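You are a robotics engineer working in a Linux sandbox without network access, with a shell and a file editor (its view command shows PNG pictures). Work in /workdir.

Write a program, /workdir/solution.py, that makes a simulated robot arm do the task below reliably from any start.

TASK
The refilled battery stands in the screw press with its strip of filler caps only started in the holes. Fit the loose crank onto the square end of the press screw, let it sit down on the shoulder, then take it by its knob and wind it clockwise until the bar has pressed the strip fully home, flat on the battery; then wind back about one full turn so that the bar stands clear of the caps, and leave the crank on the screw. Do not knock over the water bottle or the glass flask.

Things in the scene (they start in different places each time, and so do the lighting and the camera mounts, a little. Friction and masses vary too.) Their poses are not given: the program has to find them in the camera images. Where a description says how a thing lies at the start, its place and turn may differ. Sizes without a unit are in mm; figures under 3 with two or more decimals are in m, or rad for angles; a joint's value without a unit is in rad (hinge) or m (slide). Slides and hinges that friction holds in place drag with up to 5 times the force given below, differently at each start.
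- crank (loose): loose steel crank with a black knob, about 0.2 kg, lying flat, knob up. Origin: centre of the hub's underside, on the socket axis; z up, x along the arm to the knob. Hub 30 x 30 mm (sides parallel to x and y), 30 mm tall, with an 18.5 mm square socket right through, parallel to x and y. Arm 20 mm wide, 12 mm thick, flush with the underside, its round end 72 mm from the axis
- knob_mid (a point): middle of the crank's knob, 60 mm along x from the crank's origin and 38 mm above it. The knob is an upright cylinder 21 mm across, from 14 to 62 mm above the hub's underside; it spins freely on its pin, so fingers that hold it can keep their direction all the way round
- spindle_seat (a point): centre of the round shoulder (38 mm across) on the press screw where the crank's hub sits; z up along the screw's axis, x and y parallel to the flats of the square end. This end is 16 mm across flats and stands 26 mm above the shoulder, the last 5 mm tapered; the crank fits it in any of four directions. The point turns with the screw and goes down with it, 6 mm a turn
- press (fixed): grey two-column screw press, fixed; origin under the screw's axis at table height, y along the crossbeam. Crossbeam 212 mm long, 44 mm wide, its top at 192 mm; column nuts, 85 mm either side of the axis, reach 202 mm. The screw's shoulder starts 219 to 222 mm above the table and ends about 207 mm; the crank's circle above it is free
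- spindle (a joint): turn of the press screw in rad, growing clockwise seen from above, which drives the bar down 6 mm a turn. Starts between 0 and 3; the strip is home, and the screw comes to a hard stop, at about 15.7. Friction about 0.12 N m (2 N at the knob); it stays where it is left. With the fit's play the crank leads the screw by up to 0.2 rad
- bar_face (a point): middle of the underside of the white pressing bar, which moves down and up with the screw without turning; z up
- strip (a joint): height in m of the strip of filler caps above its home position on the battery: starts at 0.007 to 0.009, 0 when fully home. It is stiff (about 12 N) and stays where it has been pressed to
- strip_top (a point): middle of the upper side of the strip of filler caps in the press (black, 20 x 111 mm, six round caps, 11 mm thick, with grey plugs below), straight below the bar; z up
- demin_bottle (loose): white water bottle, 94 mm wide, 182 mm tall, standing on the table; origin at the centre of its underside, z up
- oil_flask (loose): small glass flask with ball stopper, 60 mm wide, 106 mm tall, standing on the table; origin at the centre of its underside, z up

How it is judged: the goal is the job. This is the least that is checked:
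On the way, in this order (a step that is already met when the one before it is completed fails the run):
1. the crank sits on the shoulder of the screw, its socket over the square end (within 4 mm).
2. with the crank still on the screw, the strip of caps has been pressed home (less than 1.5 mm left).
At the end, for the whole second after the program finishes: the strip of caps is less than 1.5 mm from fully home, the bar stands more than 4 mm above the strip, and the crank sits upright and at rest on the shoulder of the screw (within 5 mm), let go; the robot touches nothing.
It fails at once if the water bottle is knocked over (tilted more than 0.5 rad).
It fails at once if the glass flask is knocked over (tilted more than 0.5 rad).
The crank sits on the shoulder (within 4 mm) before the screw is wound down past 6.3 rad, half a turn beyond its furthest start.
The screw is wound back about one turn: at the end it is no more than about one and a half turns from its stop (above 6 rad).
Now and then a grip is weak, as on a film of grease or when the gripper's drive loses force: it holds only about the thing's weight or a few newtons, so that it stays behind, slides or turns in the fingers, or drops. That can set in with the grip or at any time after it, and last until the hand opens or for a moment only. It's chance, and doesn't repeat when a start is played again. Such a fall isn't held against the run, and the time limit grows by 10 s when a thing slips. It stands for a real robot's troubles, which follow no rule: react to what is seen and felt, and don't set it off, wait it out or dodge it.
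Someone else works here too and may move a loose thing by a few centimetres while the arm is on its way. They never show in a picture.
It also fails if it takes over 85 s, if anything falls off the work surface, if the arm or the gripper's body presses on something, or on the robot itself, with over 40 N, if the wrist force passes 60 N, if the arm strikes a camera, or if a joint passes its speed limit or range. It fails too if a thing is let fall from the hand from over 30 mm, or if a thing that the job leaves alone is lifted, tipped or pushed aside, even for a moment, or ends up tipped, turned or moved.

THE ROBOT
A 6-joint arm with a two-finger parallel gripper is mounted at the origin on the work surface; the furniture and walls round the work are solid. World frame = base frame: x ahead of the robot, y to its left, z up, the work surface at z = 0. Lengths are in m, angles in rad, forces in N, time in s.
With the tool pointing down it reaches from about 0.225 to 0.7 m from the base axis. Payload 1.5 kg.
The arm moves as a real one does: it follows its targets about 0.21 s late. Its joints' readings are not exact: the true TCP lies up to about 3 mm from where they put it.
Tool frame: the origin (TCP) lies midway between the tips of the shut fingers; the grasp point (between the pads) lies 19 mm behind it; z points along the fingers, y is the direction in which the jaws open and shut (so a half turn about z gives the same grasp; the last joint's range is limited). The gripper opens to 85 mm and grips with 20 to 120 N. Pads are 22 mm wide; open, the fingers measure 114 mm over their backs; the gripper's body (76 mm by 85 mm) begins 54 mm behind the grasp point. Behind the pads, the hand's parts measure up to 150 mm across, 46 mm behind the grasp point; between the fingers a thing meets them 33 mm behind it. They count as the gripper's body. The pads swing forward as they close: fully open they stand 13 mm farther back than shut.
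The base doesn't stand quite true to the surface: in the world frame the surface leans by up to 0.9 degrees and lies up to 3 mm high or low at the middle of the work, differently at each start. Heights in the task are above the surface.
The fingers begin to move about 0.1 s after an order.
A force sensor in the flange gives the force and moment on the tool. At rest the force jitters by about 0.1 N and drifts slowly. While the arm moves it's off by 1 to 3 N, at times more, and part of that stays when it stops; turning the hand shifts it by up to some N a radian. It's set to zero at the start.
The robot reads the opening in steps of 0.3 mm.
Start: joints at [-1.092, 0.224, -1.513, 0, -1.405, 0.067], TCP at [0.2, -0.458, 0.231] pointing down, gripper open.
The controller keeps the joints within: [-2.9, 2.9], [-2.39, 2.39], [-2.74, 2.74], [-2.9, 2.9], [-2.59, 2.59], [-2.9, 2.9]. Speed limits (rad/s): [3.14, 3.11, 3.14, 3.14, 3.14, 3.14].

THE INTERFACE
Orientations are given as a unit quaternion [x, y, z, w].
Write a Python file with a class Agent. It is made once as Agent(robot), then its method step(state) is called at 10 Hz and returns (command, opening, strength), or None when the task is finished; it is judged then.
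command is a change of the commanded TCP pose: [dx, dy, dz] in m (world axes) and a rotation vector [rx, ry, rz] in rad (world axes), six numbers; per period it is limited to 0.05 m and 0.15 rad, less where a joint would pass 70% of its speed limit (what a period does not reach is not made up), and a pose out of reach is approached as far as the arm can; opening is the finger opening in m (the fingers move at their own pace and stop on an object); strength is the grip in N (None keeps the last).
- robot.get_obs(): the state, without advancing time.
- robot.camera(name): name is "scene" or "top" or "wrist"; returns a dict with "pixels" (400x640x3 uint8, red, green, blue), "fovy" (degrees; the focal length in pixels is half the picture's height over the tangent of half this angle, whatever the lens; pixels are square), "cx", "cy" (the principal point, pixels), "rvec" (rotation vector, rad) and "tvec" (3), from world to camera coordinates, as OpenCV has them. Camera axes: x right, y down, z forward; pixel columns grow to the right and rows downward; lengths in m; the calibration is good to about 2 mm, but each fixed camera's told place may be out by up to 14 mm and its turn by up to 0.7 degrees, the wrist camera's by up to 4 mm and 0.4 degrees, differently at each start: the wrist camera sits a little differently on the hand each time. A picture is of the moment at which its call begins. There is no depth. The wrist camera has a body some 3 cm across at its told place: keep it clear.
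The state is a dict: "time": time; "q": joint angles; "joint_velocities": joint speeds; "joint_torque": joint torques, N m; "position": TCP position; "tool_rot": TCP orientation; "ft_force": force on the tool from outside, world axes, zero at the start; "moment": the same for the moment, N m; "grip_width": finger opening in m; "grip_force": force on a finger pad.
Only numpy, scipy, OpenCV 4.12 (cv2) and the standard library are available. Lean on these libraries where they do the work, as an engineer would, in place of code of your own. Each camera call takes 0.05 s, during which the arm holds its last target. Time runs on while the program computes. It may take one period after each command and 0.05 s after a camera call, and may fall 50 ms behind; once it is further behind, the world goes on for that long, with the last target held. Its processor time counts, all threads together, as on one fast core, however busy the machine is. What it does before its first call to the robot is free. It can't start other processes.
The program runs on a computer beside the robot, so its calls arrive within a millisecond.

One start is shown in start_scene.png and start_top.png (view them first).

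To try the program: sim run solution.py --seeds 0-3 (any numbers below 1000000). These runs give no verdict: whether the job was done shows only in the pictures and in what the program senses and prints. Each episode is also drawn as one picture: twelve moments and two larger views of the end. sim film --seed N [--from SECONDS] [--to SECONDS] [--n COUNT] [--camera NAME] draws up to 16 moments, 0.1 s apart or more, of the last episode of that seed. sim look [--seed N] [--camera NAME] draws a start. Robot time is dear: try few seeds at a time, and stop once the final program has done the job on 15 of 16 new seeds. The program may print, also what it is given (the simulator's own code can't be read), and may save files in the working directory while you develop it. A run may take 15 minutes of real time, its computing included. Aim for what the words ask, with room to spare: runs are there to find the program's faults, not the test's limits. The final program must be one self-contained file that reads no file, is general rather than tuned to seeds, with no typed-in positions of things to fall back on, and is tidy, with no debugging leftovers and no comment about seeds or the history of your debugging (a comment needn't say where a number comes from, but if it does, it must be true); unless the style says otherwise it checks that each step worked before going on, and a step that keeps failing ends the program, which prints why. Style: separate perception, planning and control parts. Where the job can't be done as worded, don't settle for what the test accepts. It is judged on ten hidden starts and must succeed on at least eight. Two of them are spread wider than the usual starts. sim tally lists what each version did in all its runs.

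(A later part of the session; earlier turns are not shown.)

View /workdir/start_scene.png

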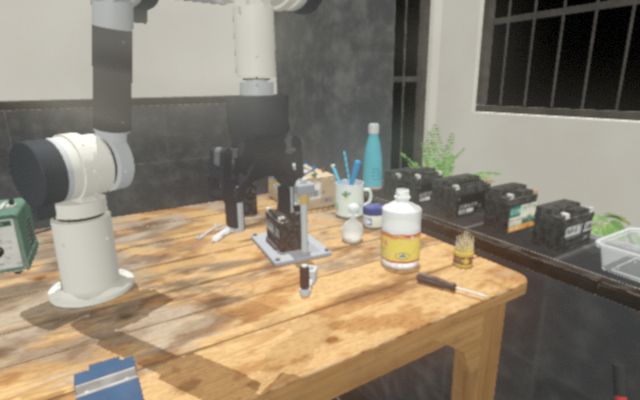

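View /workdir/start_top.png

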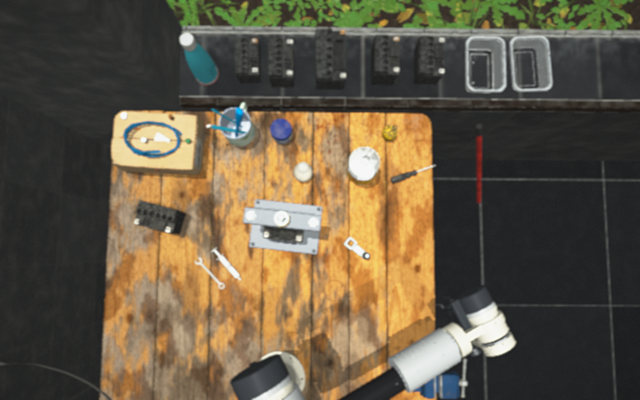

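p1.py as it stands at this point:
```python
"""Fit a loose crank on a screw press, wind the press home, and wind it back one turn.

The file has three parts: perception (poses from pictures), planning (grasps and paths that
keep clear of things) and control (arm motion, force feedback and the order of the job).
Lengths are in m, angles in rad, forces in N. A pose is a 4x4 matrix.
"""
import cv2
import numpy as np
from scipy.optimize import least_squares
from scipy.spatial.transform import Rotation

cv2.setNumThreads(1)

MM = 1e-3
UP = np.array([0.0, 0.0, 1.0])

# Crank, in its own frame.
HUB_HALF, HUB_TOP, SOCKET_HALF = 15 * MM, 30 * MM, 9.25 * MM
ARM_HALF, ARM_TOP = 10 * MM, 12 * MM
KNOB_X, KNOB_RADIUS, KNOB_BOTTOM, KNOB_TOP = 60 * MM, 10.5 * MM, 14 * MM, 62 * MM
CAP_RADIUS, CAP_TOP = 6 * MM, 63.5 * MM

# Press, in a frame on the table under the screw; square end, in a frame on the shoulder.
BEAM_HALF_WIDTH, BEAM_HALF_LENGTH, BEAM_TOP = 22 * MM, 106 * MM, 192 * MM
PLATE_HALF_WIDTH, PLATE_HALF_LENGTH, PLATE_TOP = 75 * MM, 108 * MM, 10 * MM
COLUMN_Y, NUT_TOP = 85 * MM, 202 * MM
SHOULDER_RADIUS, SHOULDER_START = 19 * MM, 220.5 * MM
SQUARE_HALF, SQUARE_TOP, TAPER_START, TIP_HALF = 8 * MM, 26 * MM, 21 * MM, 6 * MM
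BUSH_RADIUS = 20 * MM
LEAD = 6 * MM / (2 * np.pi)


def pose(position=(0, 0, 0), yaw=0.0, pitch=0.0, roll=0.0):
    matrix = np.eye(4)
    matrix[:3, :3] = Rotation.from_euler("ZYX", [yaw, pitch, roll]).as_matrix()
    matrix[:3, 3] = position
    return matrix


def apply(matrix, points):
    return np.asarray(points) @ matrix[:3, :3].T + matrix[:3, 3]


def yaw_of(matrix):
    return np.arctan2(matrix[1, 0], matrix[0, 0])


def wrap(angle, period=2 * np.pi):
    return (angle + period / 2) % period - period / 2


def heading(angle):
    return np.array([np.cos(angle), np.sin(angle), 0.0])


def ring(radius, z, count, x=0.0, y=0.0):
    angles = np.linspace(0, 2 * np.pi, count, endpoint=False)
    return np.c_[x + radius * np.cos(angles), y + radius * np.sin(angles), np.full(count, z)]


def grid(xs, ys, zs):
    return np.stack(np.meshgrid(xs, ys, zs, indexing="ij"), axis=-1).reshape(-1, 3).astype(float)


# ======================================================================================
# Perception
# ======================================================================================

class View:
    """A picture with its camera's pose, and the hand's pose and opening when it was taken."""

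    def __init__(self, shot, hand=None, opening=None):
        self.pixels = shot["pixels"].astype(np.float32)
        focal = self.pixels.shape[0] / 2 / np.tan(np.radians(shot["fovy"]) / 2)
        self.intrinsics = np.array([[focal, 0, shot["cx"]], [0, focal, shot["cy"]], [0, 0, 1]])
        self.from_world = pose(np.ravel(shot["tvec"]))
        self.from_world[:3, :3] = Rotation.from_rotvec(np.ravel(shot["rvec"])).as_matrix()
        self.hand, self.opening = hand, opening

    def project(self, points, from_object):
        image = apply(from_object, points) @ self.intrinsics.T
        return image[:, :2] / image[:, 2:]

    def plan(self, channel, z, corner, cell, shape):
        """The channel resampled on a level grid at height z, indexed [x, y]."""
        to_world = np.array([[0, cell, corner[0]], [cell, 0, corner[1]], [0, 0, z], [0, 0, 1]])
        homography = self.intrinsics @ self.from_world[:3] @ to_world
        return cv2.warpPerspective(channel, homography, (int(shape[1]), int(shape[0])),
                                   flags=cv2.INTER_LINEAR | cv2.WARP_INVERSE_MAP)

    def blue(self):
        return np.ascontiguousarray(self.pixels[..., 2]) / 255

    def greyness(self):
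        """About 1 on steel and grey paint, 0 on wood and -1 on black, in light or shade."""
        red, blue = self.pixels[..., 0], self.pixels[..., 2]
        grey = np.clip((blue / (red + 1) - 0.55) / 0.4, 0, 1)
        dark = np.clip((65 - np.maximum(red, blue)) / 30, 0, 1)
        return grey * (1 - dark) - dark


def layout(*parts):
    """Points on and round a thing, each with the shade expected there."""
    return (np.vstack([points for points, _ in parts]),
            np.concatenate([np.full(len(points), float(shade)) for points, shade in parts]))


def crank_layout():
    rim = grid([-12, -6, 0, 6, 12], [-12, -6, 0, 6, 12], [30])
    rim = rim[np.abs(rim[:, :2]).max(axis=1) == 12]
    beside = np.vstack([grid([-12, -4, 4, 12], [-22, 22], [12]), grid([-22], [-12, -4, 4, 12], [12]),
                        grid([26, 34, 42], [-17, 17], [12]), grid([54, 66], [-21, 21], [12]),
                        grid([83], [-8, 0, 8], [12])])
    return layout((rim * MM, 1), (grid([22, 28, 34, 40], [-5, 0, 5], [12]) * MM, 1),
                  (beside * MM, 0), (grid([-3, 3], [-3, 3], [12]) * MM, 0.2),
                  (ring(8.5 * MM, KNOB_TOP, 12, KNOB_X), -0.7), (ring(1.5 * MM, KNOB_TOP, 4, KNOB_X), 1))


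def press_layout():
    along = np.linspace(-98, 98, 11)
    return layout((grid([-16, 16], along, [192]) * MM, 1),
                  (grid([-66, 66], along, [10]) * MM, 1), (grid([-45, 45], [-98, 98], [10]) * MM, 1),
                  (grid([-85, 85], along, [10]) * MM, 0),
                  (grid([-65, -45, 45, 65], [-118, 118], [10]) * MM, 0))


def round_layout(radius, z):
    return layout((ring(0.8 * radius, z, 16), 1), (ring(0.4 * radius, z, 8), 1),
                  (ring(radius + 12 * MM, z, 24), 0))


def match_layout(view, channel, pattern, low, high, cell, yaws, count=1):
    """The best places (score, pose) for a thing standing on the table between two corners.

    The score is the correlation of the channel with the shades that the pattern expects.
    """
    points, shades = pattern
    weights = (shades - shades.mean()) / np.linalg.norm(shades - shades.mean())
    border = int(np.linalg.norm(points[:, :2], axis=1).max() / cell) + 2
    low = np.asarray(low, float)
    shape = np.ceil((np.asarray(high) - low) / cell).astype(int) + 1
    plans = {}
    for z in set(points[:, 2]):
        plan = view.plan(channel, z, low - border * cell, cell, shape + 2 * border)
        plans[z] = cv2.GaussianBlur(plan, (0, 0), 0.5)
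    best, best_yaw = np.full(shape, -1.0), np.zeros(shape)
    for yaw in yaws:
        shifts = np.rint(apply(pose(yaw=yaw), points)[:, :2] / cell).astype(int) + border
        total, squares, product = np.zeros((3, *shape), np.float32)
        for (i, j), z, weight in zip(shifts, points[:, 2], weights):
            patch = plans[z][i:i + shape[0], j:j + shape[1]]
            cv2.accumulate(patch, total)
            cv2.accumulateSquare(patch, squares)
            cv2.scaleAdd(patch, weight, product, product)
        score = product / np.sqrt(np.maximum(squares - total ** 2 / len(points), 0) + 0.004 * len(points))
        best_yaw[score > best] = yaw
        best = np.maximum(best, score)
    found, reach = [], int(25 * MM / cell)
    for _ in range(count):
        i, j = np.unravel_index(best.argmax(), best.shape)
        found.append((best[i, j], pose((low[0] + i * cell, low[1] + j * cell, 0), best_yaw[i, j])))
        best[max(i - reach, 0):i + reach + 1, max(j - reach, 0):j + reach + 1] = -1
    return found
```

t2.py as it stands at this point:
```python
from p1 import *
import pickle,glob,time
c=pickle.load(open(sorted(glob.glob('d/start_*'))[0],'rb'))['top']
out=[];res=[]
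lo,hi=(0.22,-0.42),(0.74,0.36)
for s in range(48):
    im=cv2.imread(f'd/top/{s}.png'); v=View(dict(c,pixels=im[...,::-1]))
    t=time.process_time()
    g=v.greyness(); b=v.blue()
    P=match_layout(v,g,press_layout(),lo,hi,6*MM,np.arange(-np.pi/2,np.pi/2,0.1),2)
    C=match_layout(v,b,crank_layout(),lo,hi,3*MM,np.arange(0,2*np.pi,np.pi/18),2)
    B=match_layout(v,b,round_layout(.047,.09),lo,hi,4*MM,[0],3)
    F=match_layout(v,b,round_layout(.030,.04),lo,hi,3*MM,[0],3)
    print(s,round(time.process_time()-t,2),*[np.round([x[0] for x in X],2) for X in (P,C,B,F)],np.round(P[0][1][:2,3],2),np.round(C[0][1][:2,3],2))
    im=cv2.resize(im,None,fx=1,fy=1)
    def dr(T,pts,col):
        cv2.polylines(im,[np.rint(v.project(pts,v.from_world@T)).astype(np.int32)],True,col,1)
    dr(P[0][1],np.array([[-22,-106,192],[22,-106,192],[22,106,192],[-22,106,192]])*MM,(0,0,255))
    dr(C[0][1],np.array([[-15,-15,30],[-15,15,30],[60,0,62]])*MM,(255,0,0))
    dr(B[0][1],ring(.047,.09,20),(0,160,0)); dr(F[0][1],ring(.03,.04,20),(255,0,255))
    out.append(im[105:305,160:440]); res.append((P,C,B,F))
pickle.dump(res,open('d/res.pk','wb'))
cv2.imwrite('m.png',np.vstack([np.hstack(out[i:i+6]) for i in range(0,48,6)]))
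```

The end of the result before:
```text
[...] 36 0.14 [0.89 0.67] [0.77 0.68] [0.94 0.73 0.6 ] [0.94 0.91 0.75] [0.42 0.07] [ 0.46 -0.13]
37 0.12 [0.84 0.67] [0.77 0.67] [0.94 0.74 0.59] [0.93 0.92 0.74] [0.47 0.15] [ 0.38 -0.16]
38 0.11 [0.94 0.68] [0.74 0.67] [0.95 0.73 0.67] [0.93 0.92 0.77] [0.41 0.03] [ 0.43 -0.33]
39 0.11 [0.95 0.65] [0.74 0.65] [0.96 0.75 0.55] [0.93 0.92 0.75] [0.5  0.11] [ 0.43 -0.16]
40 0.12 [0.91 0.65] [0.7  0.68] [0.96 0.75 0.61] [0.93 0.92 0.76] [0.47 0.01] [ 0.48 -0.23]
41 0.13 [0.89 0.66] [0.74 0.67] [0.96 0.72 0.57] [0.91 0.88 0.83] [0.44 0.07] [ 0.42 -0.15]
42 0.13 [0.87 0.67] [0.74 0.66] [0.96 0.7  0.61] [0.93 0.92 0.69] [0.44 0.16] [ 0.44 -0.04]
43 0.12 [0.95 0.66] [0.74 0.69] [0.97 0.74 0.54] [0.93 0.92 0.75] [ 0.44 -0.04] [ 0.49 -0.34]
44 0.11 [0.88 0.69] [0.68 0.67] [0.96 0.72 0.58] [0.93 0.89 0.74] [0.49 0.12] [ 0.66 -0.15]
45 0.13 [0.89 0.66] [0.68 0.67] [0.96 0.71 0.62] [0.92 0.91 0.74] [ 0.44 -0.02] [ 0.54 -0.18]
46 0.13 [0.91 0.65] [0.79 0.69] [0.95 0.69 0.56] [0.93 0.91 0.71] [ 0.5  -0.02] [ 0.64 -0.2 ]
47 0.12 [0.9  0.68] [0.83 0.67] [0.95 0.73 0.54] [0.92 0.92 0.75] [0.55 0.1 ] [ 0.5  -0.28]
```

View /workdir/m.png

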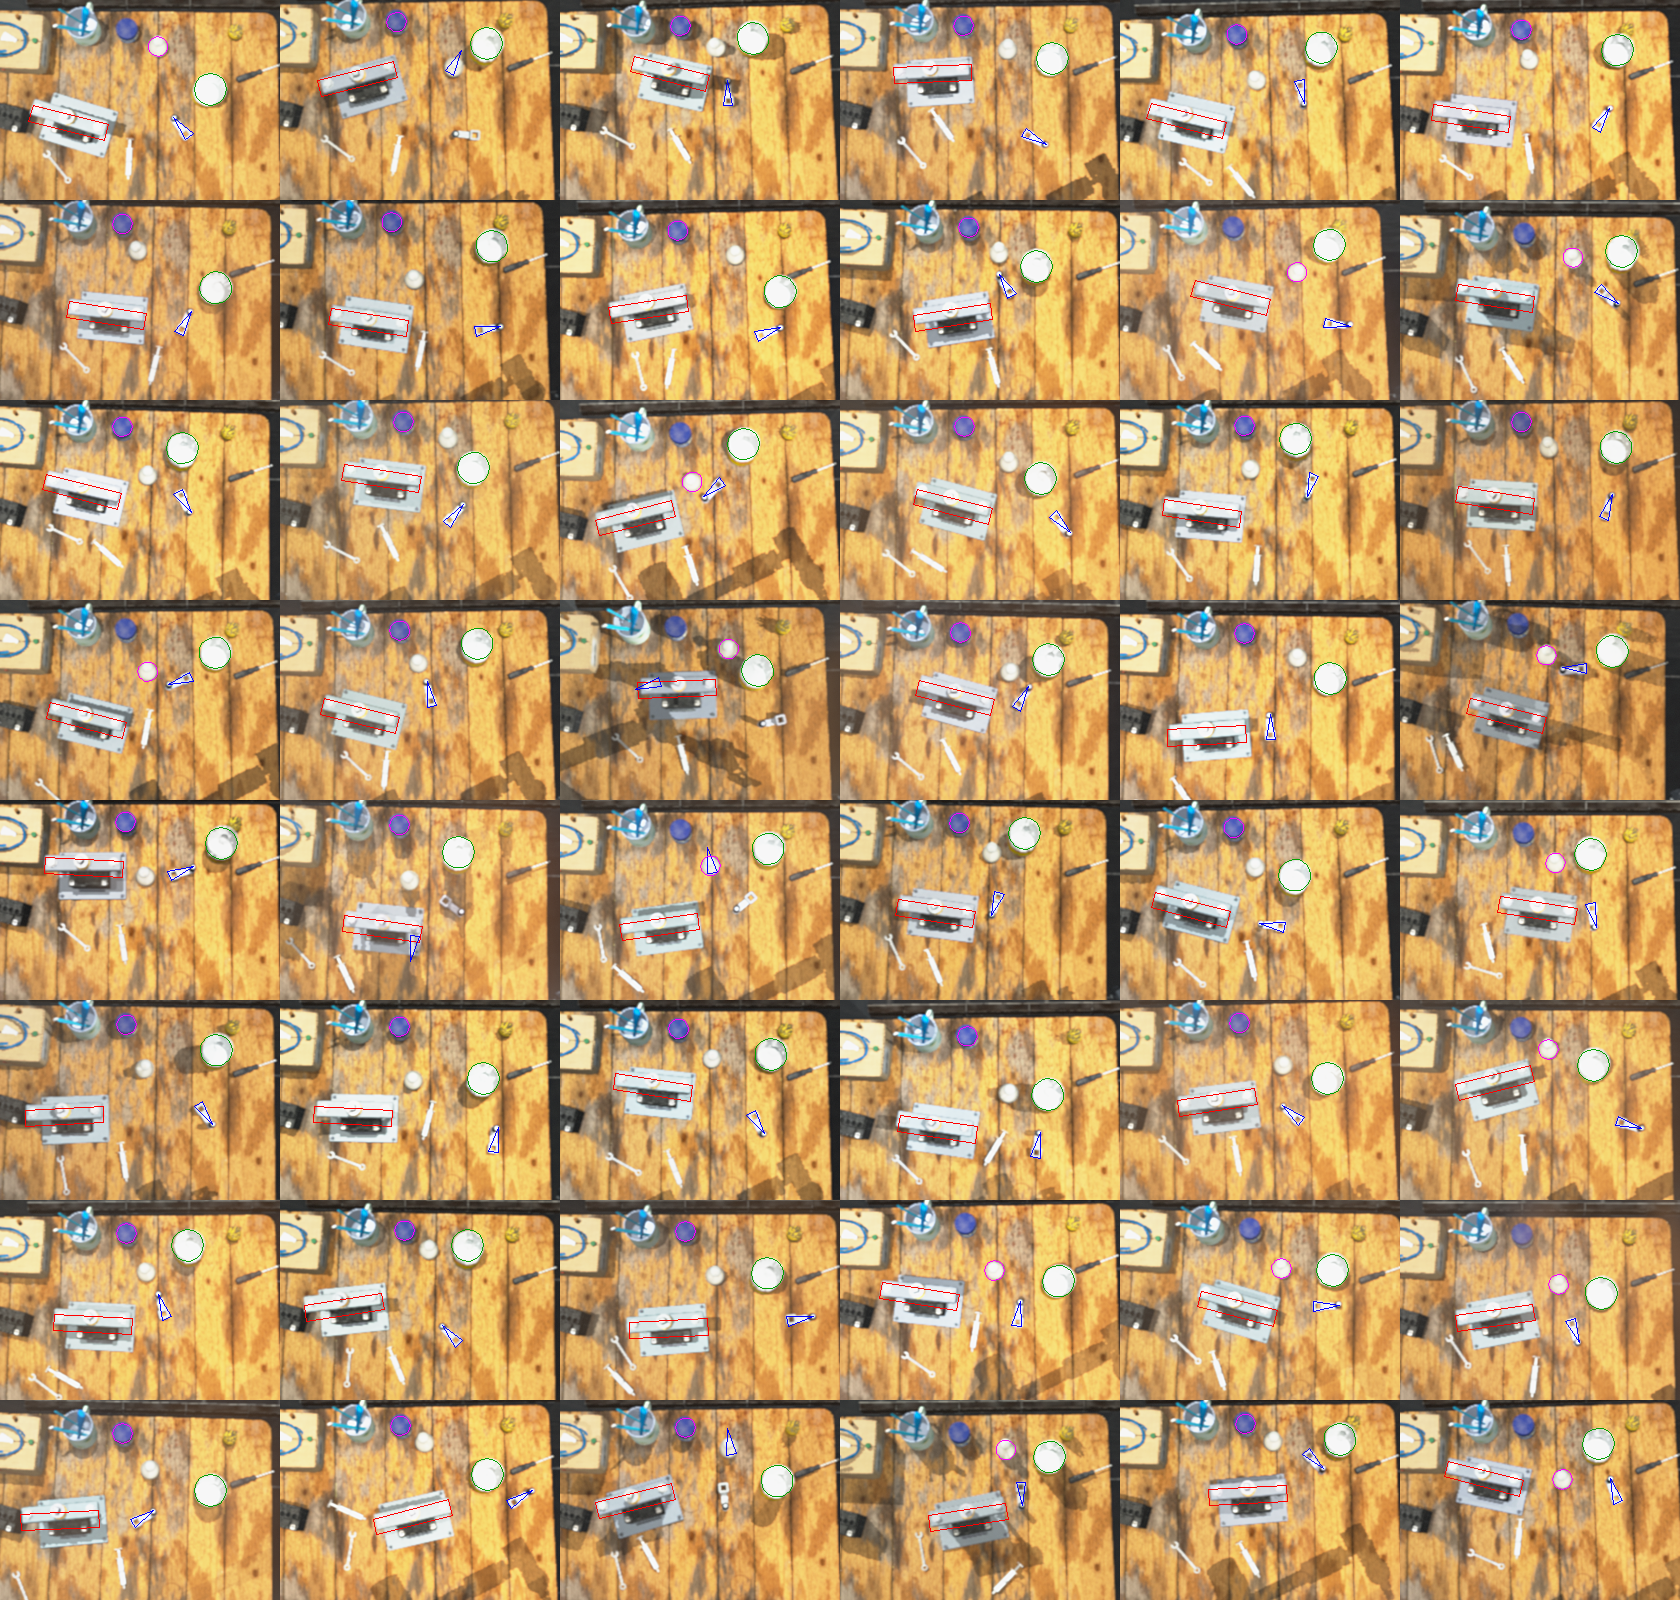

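```bash
cd /workdir; python3 - <<'E'
s=open('p1.py').read()
s=s.replace('''    def blue(self):
        return np.ascontiguousarray(self.pixels[..., 2]) / 255
''','''    def whiteness(self):
        return self.pixels.min(axis=2) / 255
''')
s=s.replace("(ring(8.5 * MM, KNOB_TOP, 12, KNOB_X), -0.7), (ring(1.5 * MM, KNOB_TOP, 4, KNOB_X), 1))","(ring(9 * MM, KNOB_TOP, 12, KNOB_X), knob_shade), (ring(1.5 * MM, KNOB_TOP, 4, KNOB_X), 1))").replace("def crank_layout():","def crank_layout(knob_shade):")
open('p1.py','w').write(s)
E
cat > t2.py <<'E'
from p1 import *
import pickle,glob,time
c=pickle.load(open(sorted(glob.glob('d/start_*'))[0],'rb'))['top']
out=[];res=[]
lo,hi=(0.22,-0.42),(0.74,0.36)
for s in range(48):
    im=cv2.imread(f'd/top/{s}.png'); v=View(dict(c,pixels=im[...,::-1]))
    t=time.process_time()
    g=v.greyness(); b=v.whiteness()
    P=match_layout(v,g,press_layout(),lo,hi,5*MM,np.arange(-np.pi/2,np.pi/2,0.07),2)
    B=match_layout(v,b,round_layout(.047,.09),lo,hi,3*MM,[0],2)
    F=match_layout(v,b,round_layout(.030,.04),lo,hi,3*MM,[0],3)
    C=match_layout(v,b,crank_layout(0.1),lo,hi,2.5*MM,np.arange(0,2*np.pi,np.pi/24),8)
    C=[x for x in C if np.linalg.norm((x[1]-F[0][1])[:2,3])>.04 and np.linalg.norm((x[1]-B[0][1])[:2,3])>.06 and (np.abs(apply(np.linalg.inv(P[0][1]),x[1][:3,3])[:2])>[.08,.113]).any()][:2]
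    print(s,round(time.process_time()-t,2),*[np.round([x[0] for x in X],2) for X in (P,C,B,F)],np.round(P[0][1][:2,3],2),np.round(C[0][1][:2,3],2))
    def dr(T,pts,col):
        cv2.polylines(im,[np.rint(v.project(pts,v.from_world@T)).astype(np.int32)],True,col,1)
    dr(P[0][1],np.array([[-22,-106,192],[22,-106,192],[22,106,192],[-22,106,192]])*MM,(0,0,255))
    dr(C[0][1],np.array([[-15,-15,30],[-15,15,30],[60,0,62]])*MM,(255,0,0))
    dr(B[0][1],ring(.047,.09,20),(0,160,0)); dr(F[0][1],ring(.03,.04,20),(255,0,255))
    out.append(im[105:305,160:440]); res.append((P,C,B,F))
pickle.dump(res,open('d/res.pk','wb'))
cv2.imwrite('m.png',np.vstack([np.hstack(out[i:i+6]) for i in range(0,48,6)]))
a=cv2.imread('start_scene.png')[160:290,230:440]; b=cv2.imread('pics/look_8.png')[140:310,240:450]
cv2.imwrite('m2.png',cv2.resize(np.vstack([a,b]),None,fx=5,fy=5,interpolation=cv2.INTER_CUBIC))
E
python3 t2.py
```

View /workdir/m.png

View /workdir/m2.png

```text
0 0.24 [0.94 0.67] [0.94 0.65] [0.97 0.64] [0.94 0.73 0.67] [0.43 0.14] [ 0.4  -0.19]
1 0.21 [0.95 0.69] [0.89 0.64] [0.96 0.57] [0.92 0.71 0.71] [0.55 0.11] [ 0.39 -0.21]
2 0.24 [0.9  0.66] [0.88 0.6 ] [0.95 0.61] [0.92 0.73 0.72] [0.56 0.03] [ 0.5  -0.14]
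3 0.23 [0.92 0.68] [0.94 0.65] [0.97 0.6 ] [0.9  0.79 0.74] [0.57 0.08] [ 0.39 -0.19]
4 0.23 [0.94 0.72] [0.91 0.69] [0.96 0.63] [0.93 0.78 0.75] [0.44 0.15] [ 0.54 -0.18]
5 0.24 [0.93 0.7 ] [0.93 0.69] [0.96 0.5 ] [0.91 0.75 0.71] [0.44 0.14] [ 0.42 -0.23]
6 0.2 [0.92 0.65] [0.93 0.65] [0.96 0.64] [0.91 0.72 0.66] [0.45 0.04] [ 0.41 -0.18]
7 0.22 [0.97 0.67] [0.95 0.61] [0.95 0.67] [0.9  0.75 0.71] [0.43 0.09] [ 0.4  -0.23]
8 0.22 [0.9  0.67] [0.94 0.68] [0.97 0.55] [0.89 0.77 0.73] [0.46 0.09] [ 0.39 -0.24]
9 0.2 [0.88 0.65] [0.92 0.65] [0.94 0.6 ] [0.9  0.69 0.68] [0.44 0.02] [ 0.52 -0.14]
10 0.21 [0.93 0.65] [0.93 0.68] [0.97 0.55] [0.93 0.73 0.7 ] [0.5  0.02] [ 0.42 -0.26]
11 0.22 [0.92 0.67] [0.91 0.62] [0.96 0.65] [0.93 0.74 0.73] [0.5  0.07] [ 0.52 -0.24]
12 0.21 [0.9  0.68] [0.9  0.59] [0.95 0.54] [0.92 0.81 0.75] [0.52 0.1 ] [ 0.52 -0.18]
13 0.19 [0.94 0.68] [0.94 0.68] [0.96 0.58] [0.9  0.72 0.66] [0.56 0.05] [ 0.44 -0.14]
14 0.2 [0.9  0.71] [0.92 0.68] [0.96 0.61] [0.93 0.73 0.71] [0.44 0.13] [ 0.55 -0.1 ]
15 0.22 [0.91 0.66] [0.91 0.61] [0.94 0.62] [0.88 0.77 0.69] [0.48 0.02] [ 0.44 -0.28]
16 0.23 [0.92 0.68] [0.87 0.61] [0.96 0.56] [0.91 0.74 0.69] [0.46 0.11] [ 0.57 -0.21]
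17 0.21 [0.92 0.67] [0.94 0.69] [0.94 0.63] [0.91 0.76 0.7 ] [0.49 0.07] [ 0.45 -0.25]
18 0.21 [0.92 0.7 ] [0.91 0.66] [0.97 0.54] [0.92 0.74 0.72] [0.44 0.09] [ 0.57 -0.19]
19 0.21 [0.91 0.66] [0.94 0.63] [0.96 0.55] [0.9  0.72 0.69] [0.45 0.11] [ 0.5  -0.08]
20 0.19 [0.93 0.66] [0.86 0.7 ] [0.97 0.56] [0.92 0.8  0.72] [0.52 0.01] [ 0.43 -0.3 ]
21 0.22 [0.91 0.64] [0.92 0.6 ] [0.96 0.58] [0.87 0.7  0.69] [0.5  0.02] [ 0.49 -0.17]
22 0.2 [0.95 0.7 ] [0.94 0.66] [0.96 0.57] [0.89 0.75 0.75] [0.4  0.09] [ 0.39 -0.08]
23 0.2 [0.93 0.68] [0.9  0.67] [0.97 0.56] [0.95 0.67 0.65] [0.45 0.04] [ 0.59 -0.18]
24 0.23 [0.89 0.66] [0.94 0.64] [0.93 0.58] [0.89 0.7  0.69] [0.58 0.1 ] [ 0.58 -0.15]
25 0.22 [0.92 0.66] [0.88 0.67] [0.96 0.6 ] [0.92 0.7  0.7 ] [0.42 0.05] [ 0.5  -0.13]
26 0.23 [0.93 0.69] [0.91 0.61] [0.96 0.53] [0.93 0.76 0.75] [0.42 0.06] [ 0.5  -0.21]
27 0.2 [0.87 0.6 ] [0.89 0.62] [0.94 0.58] [0.9  0.72 0.72] [0.46 0.06] [ 0.51 -0.11]
28 0.2 [0.9  0.66] [0.92 0.63] [0.95 0.58] [0.92 0.72 0.67] [0.47 0.13] [ 0.42 -0.11]
29 0.22 [0.94 0.68] [0.92 0.67] [0.96 0.56] [0.92 0.73 0.72] [ 0.46 -0.05] [ 0.47 -0.21]
30 0.22 [0.92 0.67] [0.91 0.62] [0.96 0.53] [0.9  0.74 0.71] [0.44 0.15] [ 0.47 -0.24]
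31 0.22 [0.84 0.63] [0.94 0.64] [0.95 0.56] [0.9  0.7  0.69] [0.44 0.13] [ 0.35 -0.27]
32 0.22 [0.93 0.68] [0.92 0.66] [0.93 0.64] [0.88 0.74 0.73] [0.52 0.08] [ 0.45 -0.21]
33 0.21 [0.94 0.7 ] [0.93 0.67] [0.96 0.59] [0.94 0.74 0.73] [0.41 0.06] [ 0.34 -0.22]
34 0.24 [0.93 0.66] [0.93 0.62] [0.97 0.57] [0.89 0.78 0.69] [0.48 0.06] [ 0.44 -0.16]
35 0.23 [0.92 0.7 ] [0.94 0.71] [0.95 0.56] [0.92 0.75 0.72] [0.54 0.07] [ 0.43 -0.3 ]
36 0.23 [0.89 0.65] [0.96 0.66] [0.95 0.6 ] [0.91 0.75 0.73] [0.43 0.07] [ 0.46 -0.12]
37 0.21 [0.86 0.64] [0.93 0.69] [0.94 0.6 ] [0.92 0.73 0.72] [0.48 0.15] [ 0.38 -0.16]
38 0.22 [0.94 0.69] [0.95 0.7 ] [0.95 0.68] [0.92 0.77 0.74] [0.42 0.03] [ 0.44 -0.33]
39 0.18 [0.94 0.65] [0.94 0.63] [0.96 0.53] [0.93 0.75 0.7 ] [0.5  0.11] [ 0.43 -0.16]
40 0.2 [0.92 0.67] [0.93 0.65] [0.96 0.62] [0.93 0.76 0.72] [0.47 0.01] [ 0.48 -0.23]
41 0.19 [0.89 0.66] [0.9  0.62] [0.96 0.57] [0.91 0.82 0.75] [0.44 0.06] [ 0.43 -0.14]
42 0.19 [0.9  0.66] [0.92 0.66] [0.97 0.62] [0.92 0.74 0.68] [0.44 0.16] [ 0.44 -0.04]
43 0.2 [0.97 0.67] [0.92 0.68] [0.96 0.54] [0.92 0.75 0.75] [ 0.44 -0.03] [ 0.49 -0.34]
44 0.23 [0.89 0.66] [0.89 0.66] [0.97 0.57] [0.89 0.71 0.71] [0.48 0.13] [ 0.54 -0.12]
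45 0.19 [0.9  0.67] [0.86 0.62] [0.96 0.57] [0.92 0.74 0.73] [ 0.44 -0.02] [ 0.54 -0.18]
46 0.23 [0.92 0.67] [0.89 0.7 ] [0.95 0.58] [0.91 0.7  0.68] [ 0.5  -0.02] [ 0.64 -0.2 ]
47 0.23 [0.9  0.69] [0.94 0.62] [0.95 0.54] [0.92 0.74 0.74] [0.55 0.09] [ 0.5  -0.29]
```

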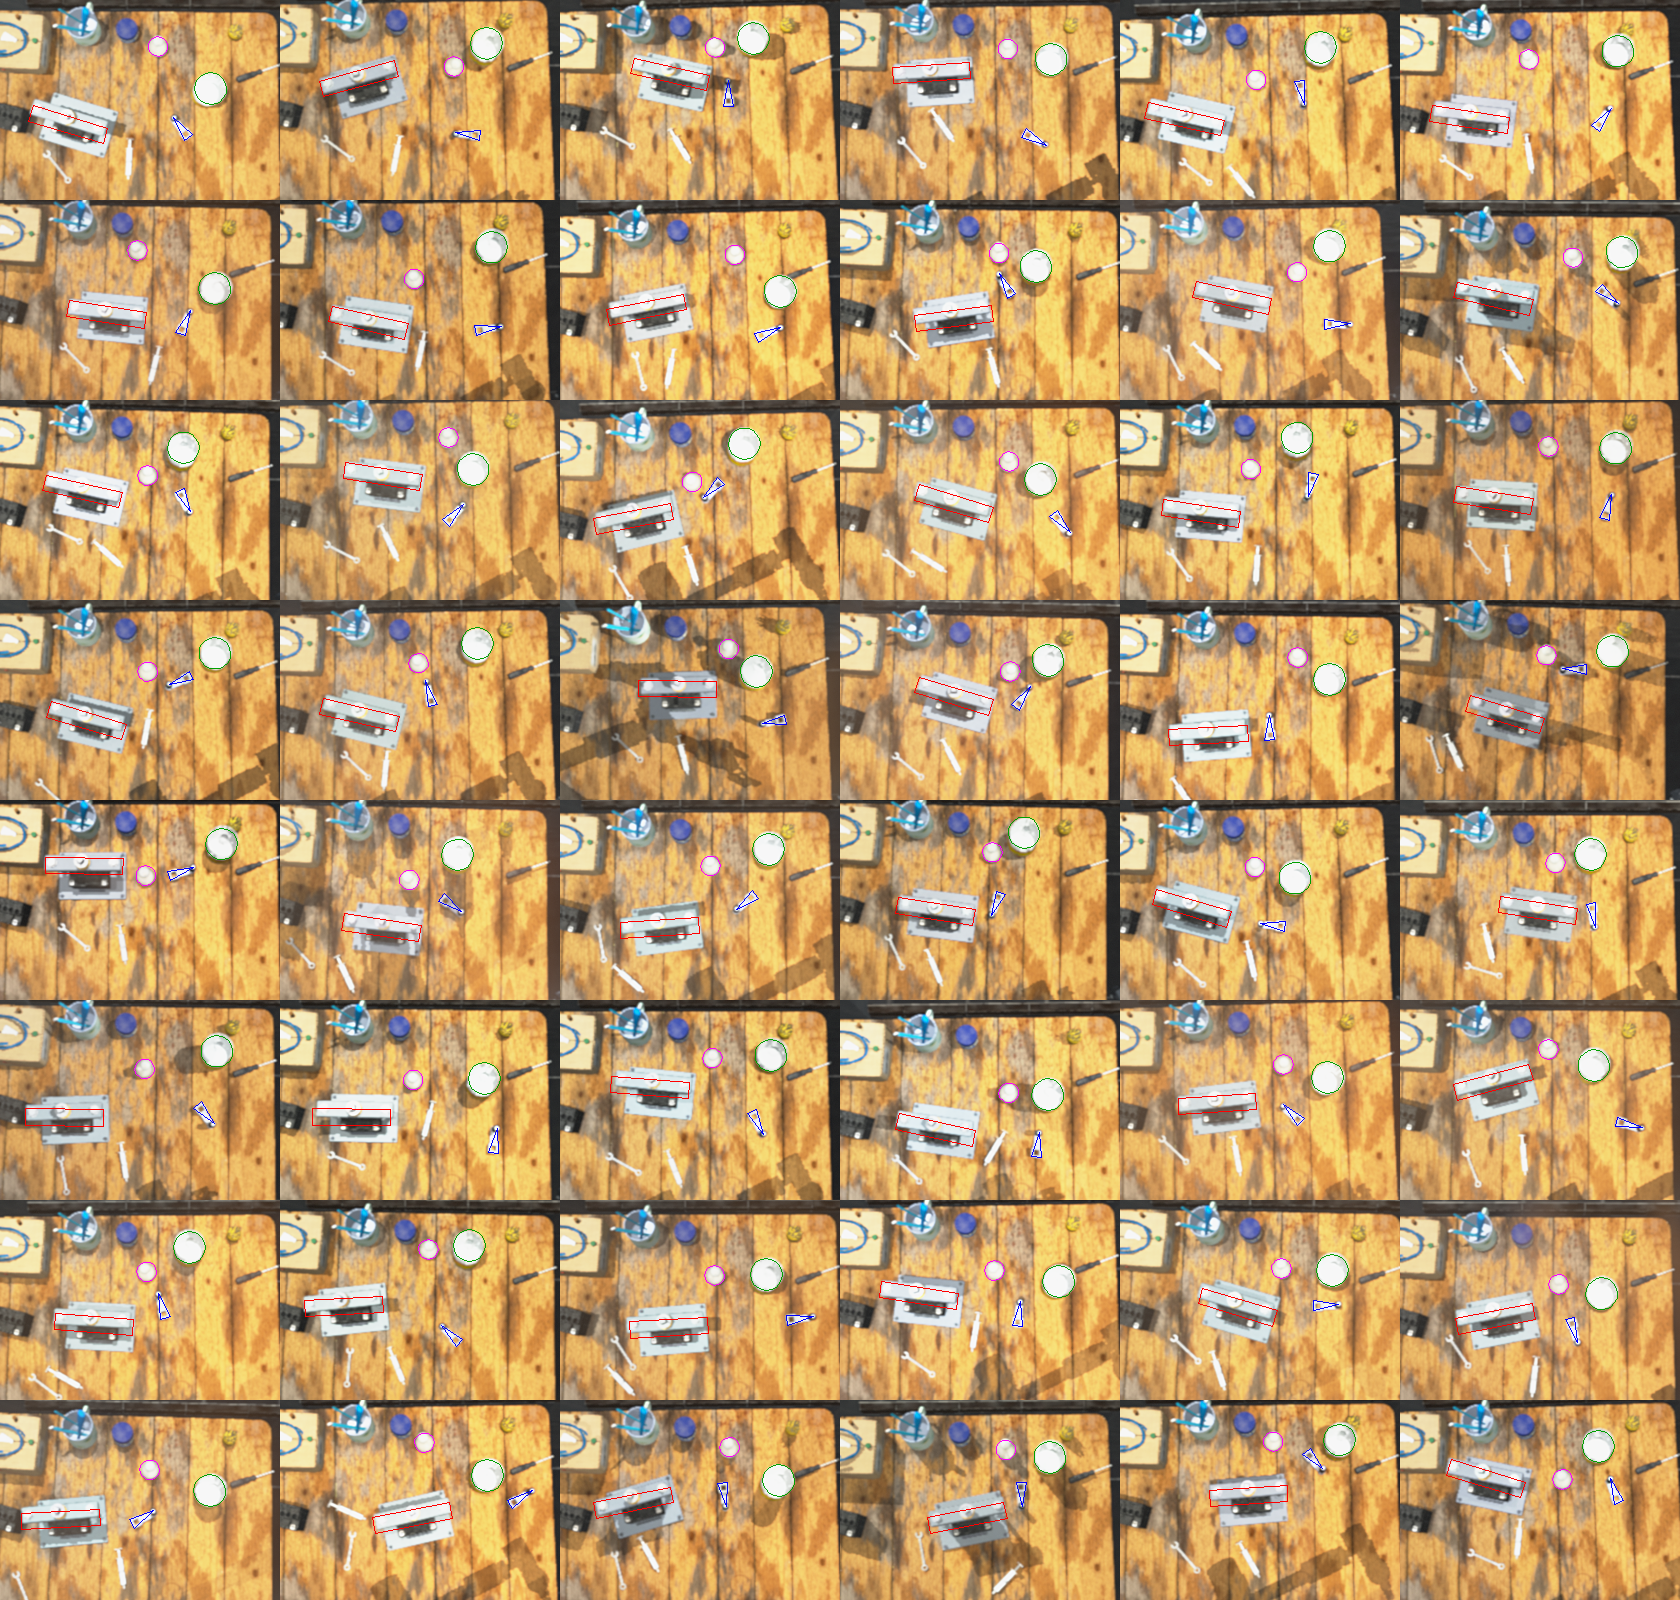

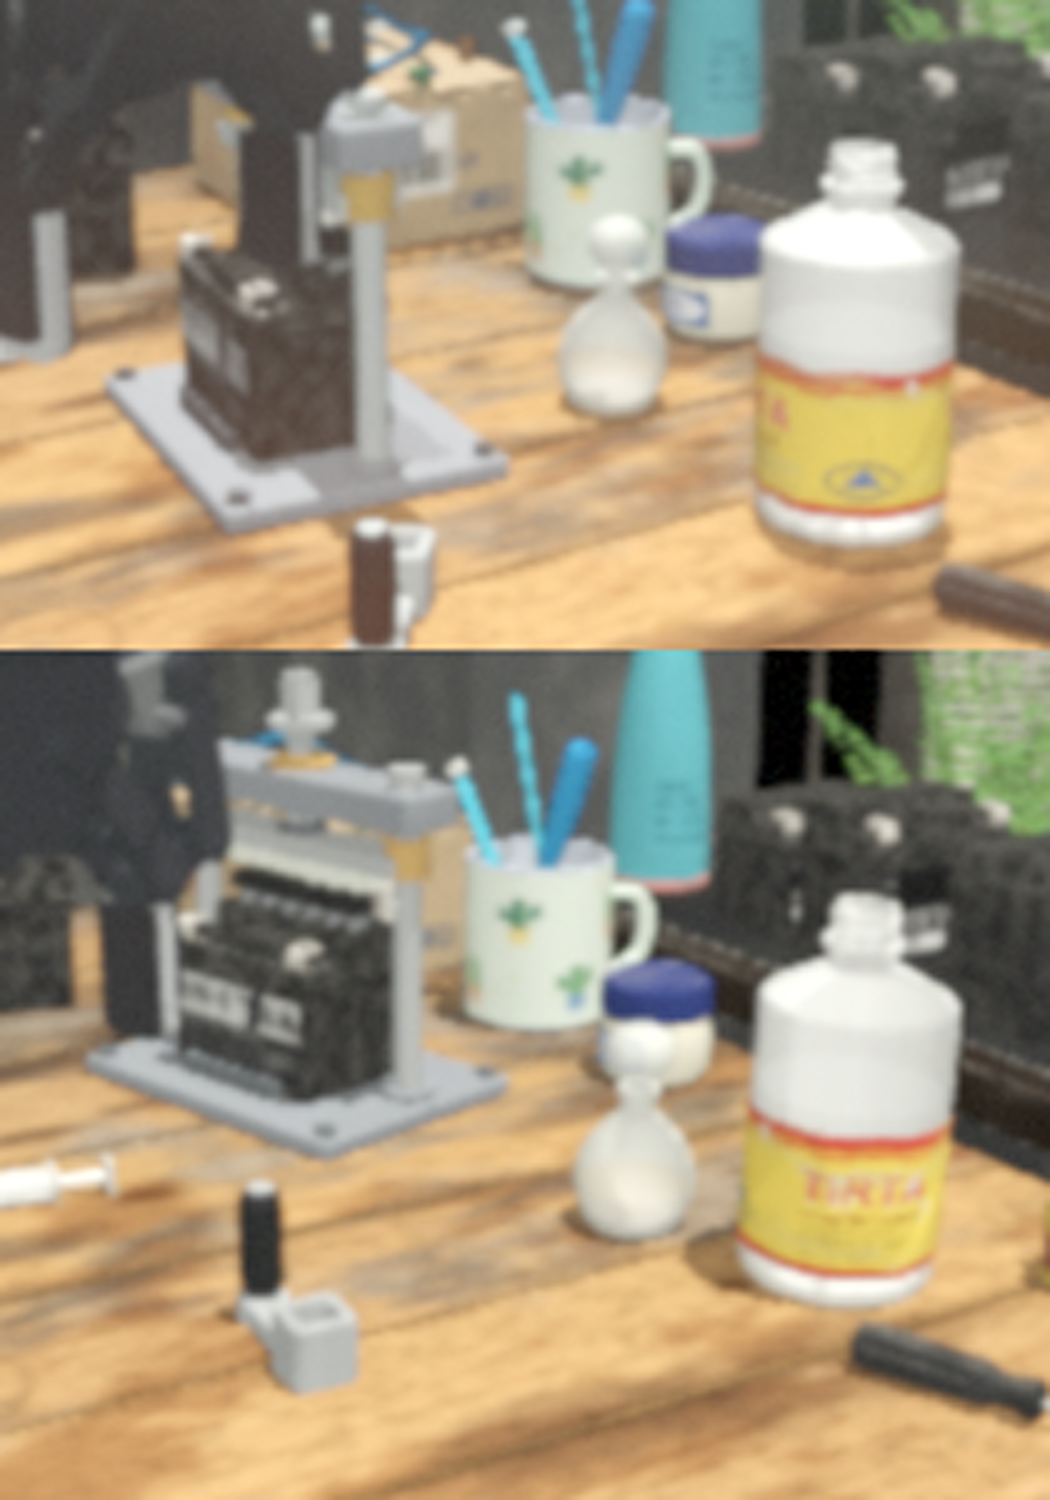

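```bash
cd /workdir; cat > p2.py <<'E'


class Box:
    """A solid block along its frame's axes."""

    def __init__(self, x, y, z):
        self.low, self.high = np.array([x, y, z], float).T

    def distance(self, points):
        out = np.maximum(self.low - points, points - self.high)
        return np.linalg.norm(np.maximum(out, 0), axis=-1) + np.minimum(out.max(axis=-1), 0)

    def corners(self, spacing):
        axes = [np.linspace(a, b, int(np.ceil((b - a) / spacing)) + 1) for a, b in zip(self.low, self.high)]
        points = grid(*axes)
        return points[self.distance(points) > -1e-6]


class Cylinder:
    """A solid upright cylinder."""

    def __init__(self, radius, z, x=0.0, y=0.0):
        self.radius, self.z, self.centre = radius, z, np.array([x, y])

    def distance(self, points):
        side = np.linalg.norm(points[..., :2] - self.centre, axis=-1) - self.radius
        end = np.maximum(self.z[0] - points[..., 2], points[..., 2] - self.z[1])
        return np.hypot(np.maximum(side, 0), np.maximum(end, 0)) + np.minimum(np.maximum(side, end), 0)


def span(half):
    return -half, half


def hand_solids(opening):
    """The fingers, their links and the gripper's body, in the tool frame."""
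    pad = opening / 2
    tip = -0.013 * (opening / 0.085) ** 2
    solids = [Box(span(0.038), span(0.043), (-0.2, -0.073)), Box(span(0.02), span(pad + 0.01), (-0.09, -0.052))]
    for side in (-1, 1):
        for half, outer, z in ((0.011, pad + 0.015, (tip - 0.04, tip)),
                               (0.014, pad + 0.024, (tip - 0.05, tip - 0.03)),
                               (0.02, pad + 0.033, (tip - 0.075, tip - 0.042)),
                               (0.014, 0.062 + 0.15 * opening, (-0.118, -0.07))):
            solids.append(Box(span(half), sorted((side * pad, side * outer)), z))
    return solids


PRESS_SOLIDS = [Box(span(PLATE_HALF_WIDTH), span(PLATE_HALF_LENGTH), (0, PLATE_TOP)),
                Box(span(0.045), span(0.065), (0, 0.125)),
                Box(span(0.014), span(COLUMN_Y + 0.014), (0, NUT_TOP)),
                Box(span(BEAM_HALF_WIDTH), span(BEAM_HALF_LENGTH), (BEAM_TOP - 0.03, BEAM_TOP)),
                Cylinder(SHOULDER_RADIUS, (BEAM_TOP, 0.25))]
BOTTLE_SOLIDS = [Cylinder(0.047, (0, 0.148)), Cylinder(0.033, (0, 0.16)), Cylinder(0.02, (0, 0.182))]
FLASK_SOLIDS = [Cylinder(0.03, (0, 0.045)), Cylinder(0.023, (0, 0.058)), Cylinder(0.018, (0, 0.106))]
E
cat p1.py p2.py > pp.py; cat > t3.py <<'E'
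from pp import *
import pickle
res=pickle.load(open('d/res.pk','rb'))
cam=np.array([0.0856,-0.0208,-0.1416])
def pts(w): return np.vstack([b.corners(.012) for b in hand_solids(w)+[Box(*[(c-.018,c+.018) for c in cam])]])
def clear(T,H,obs):
    p=apply(T,H); p=np.vstack([p+UP*h for h in np.arange(0,.15,.02)])
    return min(s.distance(apply(np.linalg.inv(O),p)).min() for O,S in obs for s in S)
H=pts(.046); H2=pts(.04)
for s,(P,C,B,F) in enumerate(res):
    obs=[(P[0][1],PRESS_SOLIDS),(B[0][1],BOTTLE_SOLIDS),(F[0][1],FLASK_SOLIDS)]; c=C[0][1]
    row=[]
    for fl in (0,np.pi):
        r=[]
        for pit in (0,-.4,-.2,.2,.4):
            T=c@pose((.003,0,.025),pitch=pit)@pose(yaw=fl,roll=np.pi)@pose((0,0,.016))
            r.append(int(1000*clear(T,H,obs)))
        row.append(r)
    k=max(clear(c@pose((.06,0,.03),yaw=y,roll=np.pi),H2,obs) for y in np.arange(0,6.28,.5))
    print(s,row,int(k*1000),'q6',np.round(wrap(yaw_of(c)-np.arctan2(c[1,3],c[0,3])),2), '<<<' if max(row[0][0],row[1][0])<15 else '')
E
python3 t3.py
```

```text
0 [[34, 47, 40, 25, 22], [34, 47, 40, 25, 22]] 52 q6 1.1 
1 [[124, 135, 129, 118, 114], [124, 135, 129, 118, 114]] 138 q6 1.94 
2 [[2, 12, 8, -8, -10], [2, 12, 8, -8, -10]] 15 q6 0.27 <<<
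3 [[116, 111, 113, 119, 123], [116, 91, 109, 119, 123]] 164 q6 -1.63 
4 [[22, -13, 1, 33, 45], [22, -13, 1, 31, 44]] 77 q6 -2.7 
5 [[61, 109, 83, 38, 21], [122, 146, 134, 95, 64]] 80 q6 -0.16 
6 [[13, 35, 30, 0, -1], [41, 35, 36, 31, 2]] 9 q6 0.02 
7 [[128, 101, 131, 123, 121], [115, 71, 90, 123, 121]] 148 q6 -0.92 
8 [[13, 31, 15, 13, 5], [33, 51, 42, 17, 5]] 20 q6 -0.63 
9 [[-13, -6, -11, -13, -13], [-13, -6, -11, -13, -13]] -2 q6 0.78 <<<
10 [[100, 72, 92, 105, 109], [86, 44, 62, 105, 109]] 151 q6 -1.02 
11 [[7, 0, 0, 13, 21], [7, -5, 0, 13, 21]] 66 q6 -1.92 <<<
12 [[40, -8, 15, 52, 58], [15, -8, 12, 27, 48]] 97 q6 -2.42 
13 [[-1, 43, 21, -21, -34], [44, 43, 43, 36, 8]] 18 q6 -0.48 
14 [[1, 0, 8, -3, -13], [-10, -44, -29, -3, -13]] 6 q6 2.55 <<<
15 [[37, -10, 11, 49, 60], [-12, -17, -17, 5, 32]] 94 q6 -1.92 
16 [[23, -10, 3, 34, 46], [-10, -10, -10, 1, 20]] 89 q6 -3.04 
17 [[40, 92, 64, 14, -6], [106, 129, 118, 79, 47]] 48 q6 0.24 
18 [[17, -24, -6, 29, 14], [-27, -44, -34, -8, 14]] 19 q6 2.29 
19 [[26, 28, 28, 3, -13], [32, 28, 28, 32, 23]] 5 q6 0.43 
20 [[46, 57, 51, 39, 37], [46, 57, 51, 39, 37]] 68 q6 2.3 
21 [[-3, -1, 8, -24, -42], [19, -1, 8, 13, -1]] 0 q6 -0.32 
22 [[-12, -10, -12, -12, -11], [-12, -10, -12, -12, -11]] 26 q6 0.19 <<<
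23 [[8, -32, -14, 20, 11], [-27, -34, -33, -10, 8]] 9 q6 1.87 <<<
24 [[4, -1, 13, -17, -38], [26, -1, 10, 43, 14]] 21 q6 -1.05 
25 [[22, 10, 13, 27, 27], [22, -14, 3, 27, 27]] 66 q6 -1.97 
26 [[48, 2, 25, 52, 35], [0, -7, -7, 14, 40]] 71 q6 2.62 
27 [[14, 15, 14, -2, -8], [14, 7, 12, -2, -8]] 3 q6 2.96 <<<
28 [[29, 27, 27, 7, -13], [29, 27, 27, 32, 26]] 40 q6 1.7 
29 [[-12, -4, -9, -13, -12], [-13, -26, -11, -13, -12]] 23 q6 -2.6 <<<
30 [[69, 41, 54, 77, 82], [69, 40, 54, 77, 82]] 129 q6 -2.02 
31 [[48, 99, 71, 22, 2], [112, 136, 124, 85, 53]] 66 q6 0.53 
32 [[83, 40, 62, 94, 105], [77, 40, 62, 87, 104]] 143 q6 -2.3 
33 [[20, 72, 43, -2, -24], [85, 108, 97, 58, 27]] 28 q6 0.45 
34 [[13, 35, 29, -1, -1], [31, 35, 32, 31, 8]] 21 q6 1.14 
35 [[87, 57, 71, 95, 102], [87, 57, 71, 95, 102]] 146 q6 -1.22 
36 [[18, 19, 18, 3, -13], [18, 19, 18, 18, 20]] 21 q6 0.52 
37 [[102, 149, 124, 80, 64], [156, 162, 162, 128, 98]] 121 q6 1.18 
38 [[43, 27, 33, 49, 57], [43, 27, 33, 49, 57]] 102 q6 -0.79 
39 [[52, 81, 69, 36, 22], [60, 81, 70, 39, 22]] 38 q6 0.23 
40 [[-8, 6, -1, -15, -15], [-8, -14, -1, -15, -15]] 16 q6 -1.13 <<<
41 [[13, -7, 0, 22, 27], [13, -15, 0, 22, 27]] 67 q6 -2.55 <<<
42 [[40, -5, 10, 50, 41], [37, -5, 10, 37, 50]] 65 q6 -0.96 
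43 [[0, -8, -7, 6, 14], [0, -8, -7, 6, 14]] 59 q6 -0.44 <<<
44 [[46, 27, 46, 46, 46], [37, 22, 22, 46, 46]] 72 q6 -2.79 
45 [[14, -11, 0, 10, 1], [14, -11, 0, 10, 1]] 13 q6 -2.82 <<<
46 [[-25, -10, -18, -27, -27], [-25, -10, -18, -27, -27]] 9 q6 -2.18 <<<
47 [[7, 59, 31, -14, -34], [72, 97, 84, 46, 16]] 15 q6 0.91
```

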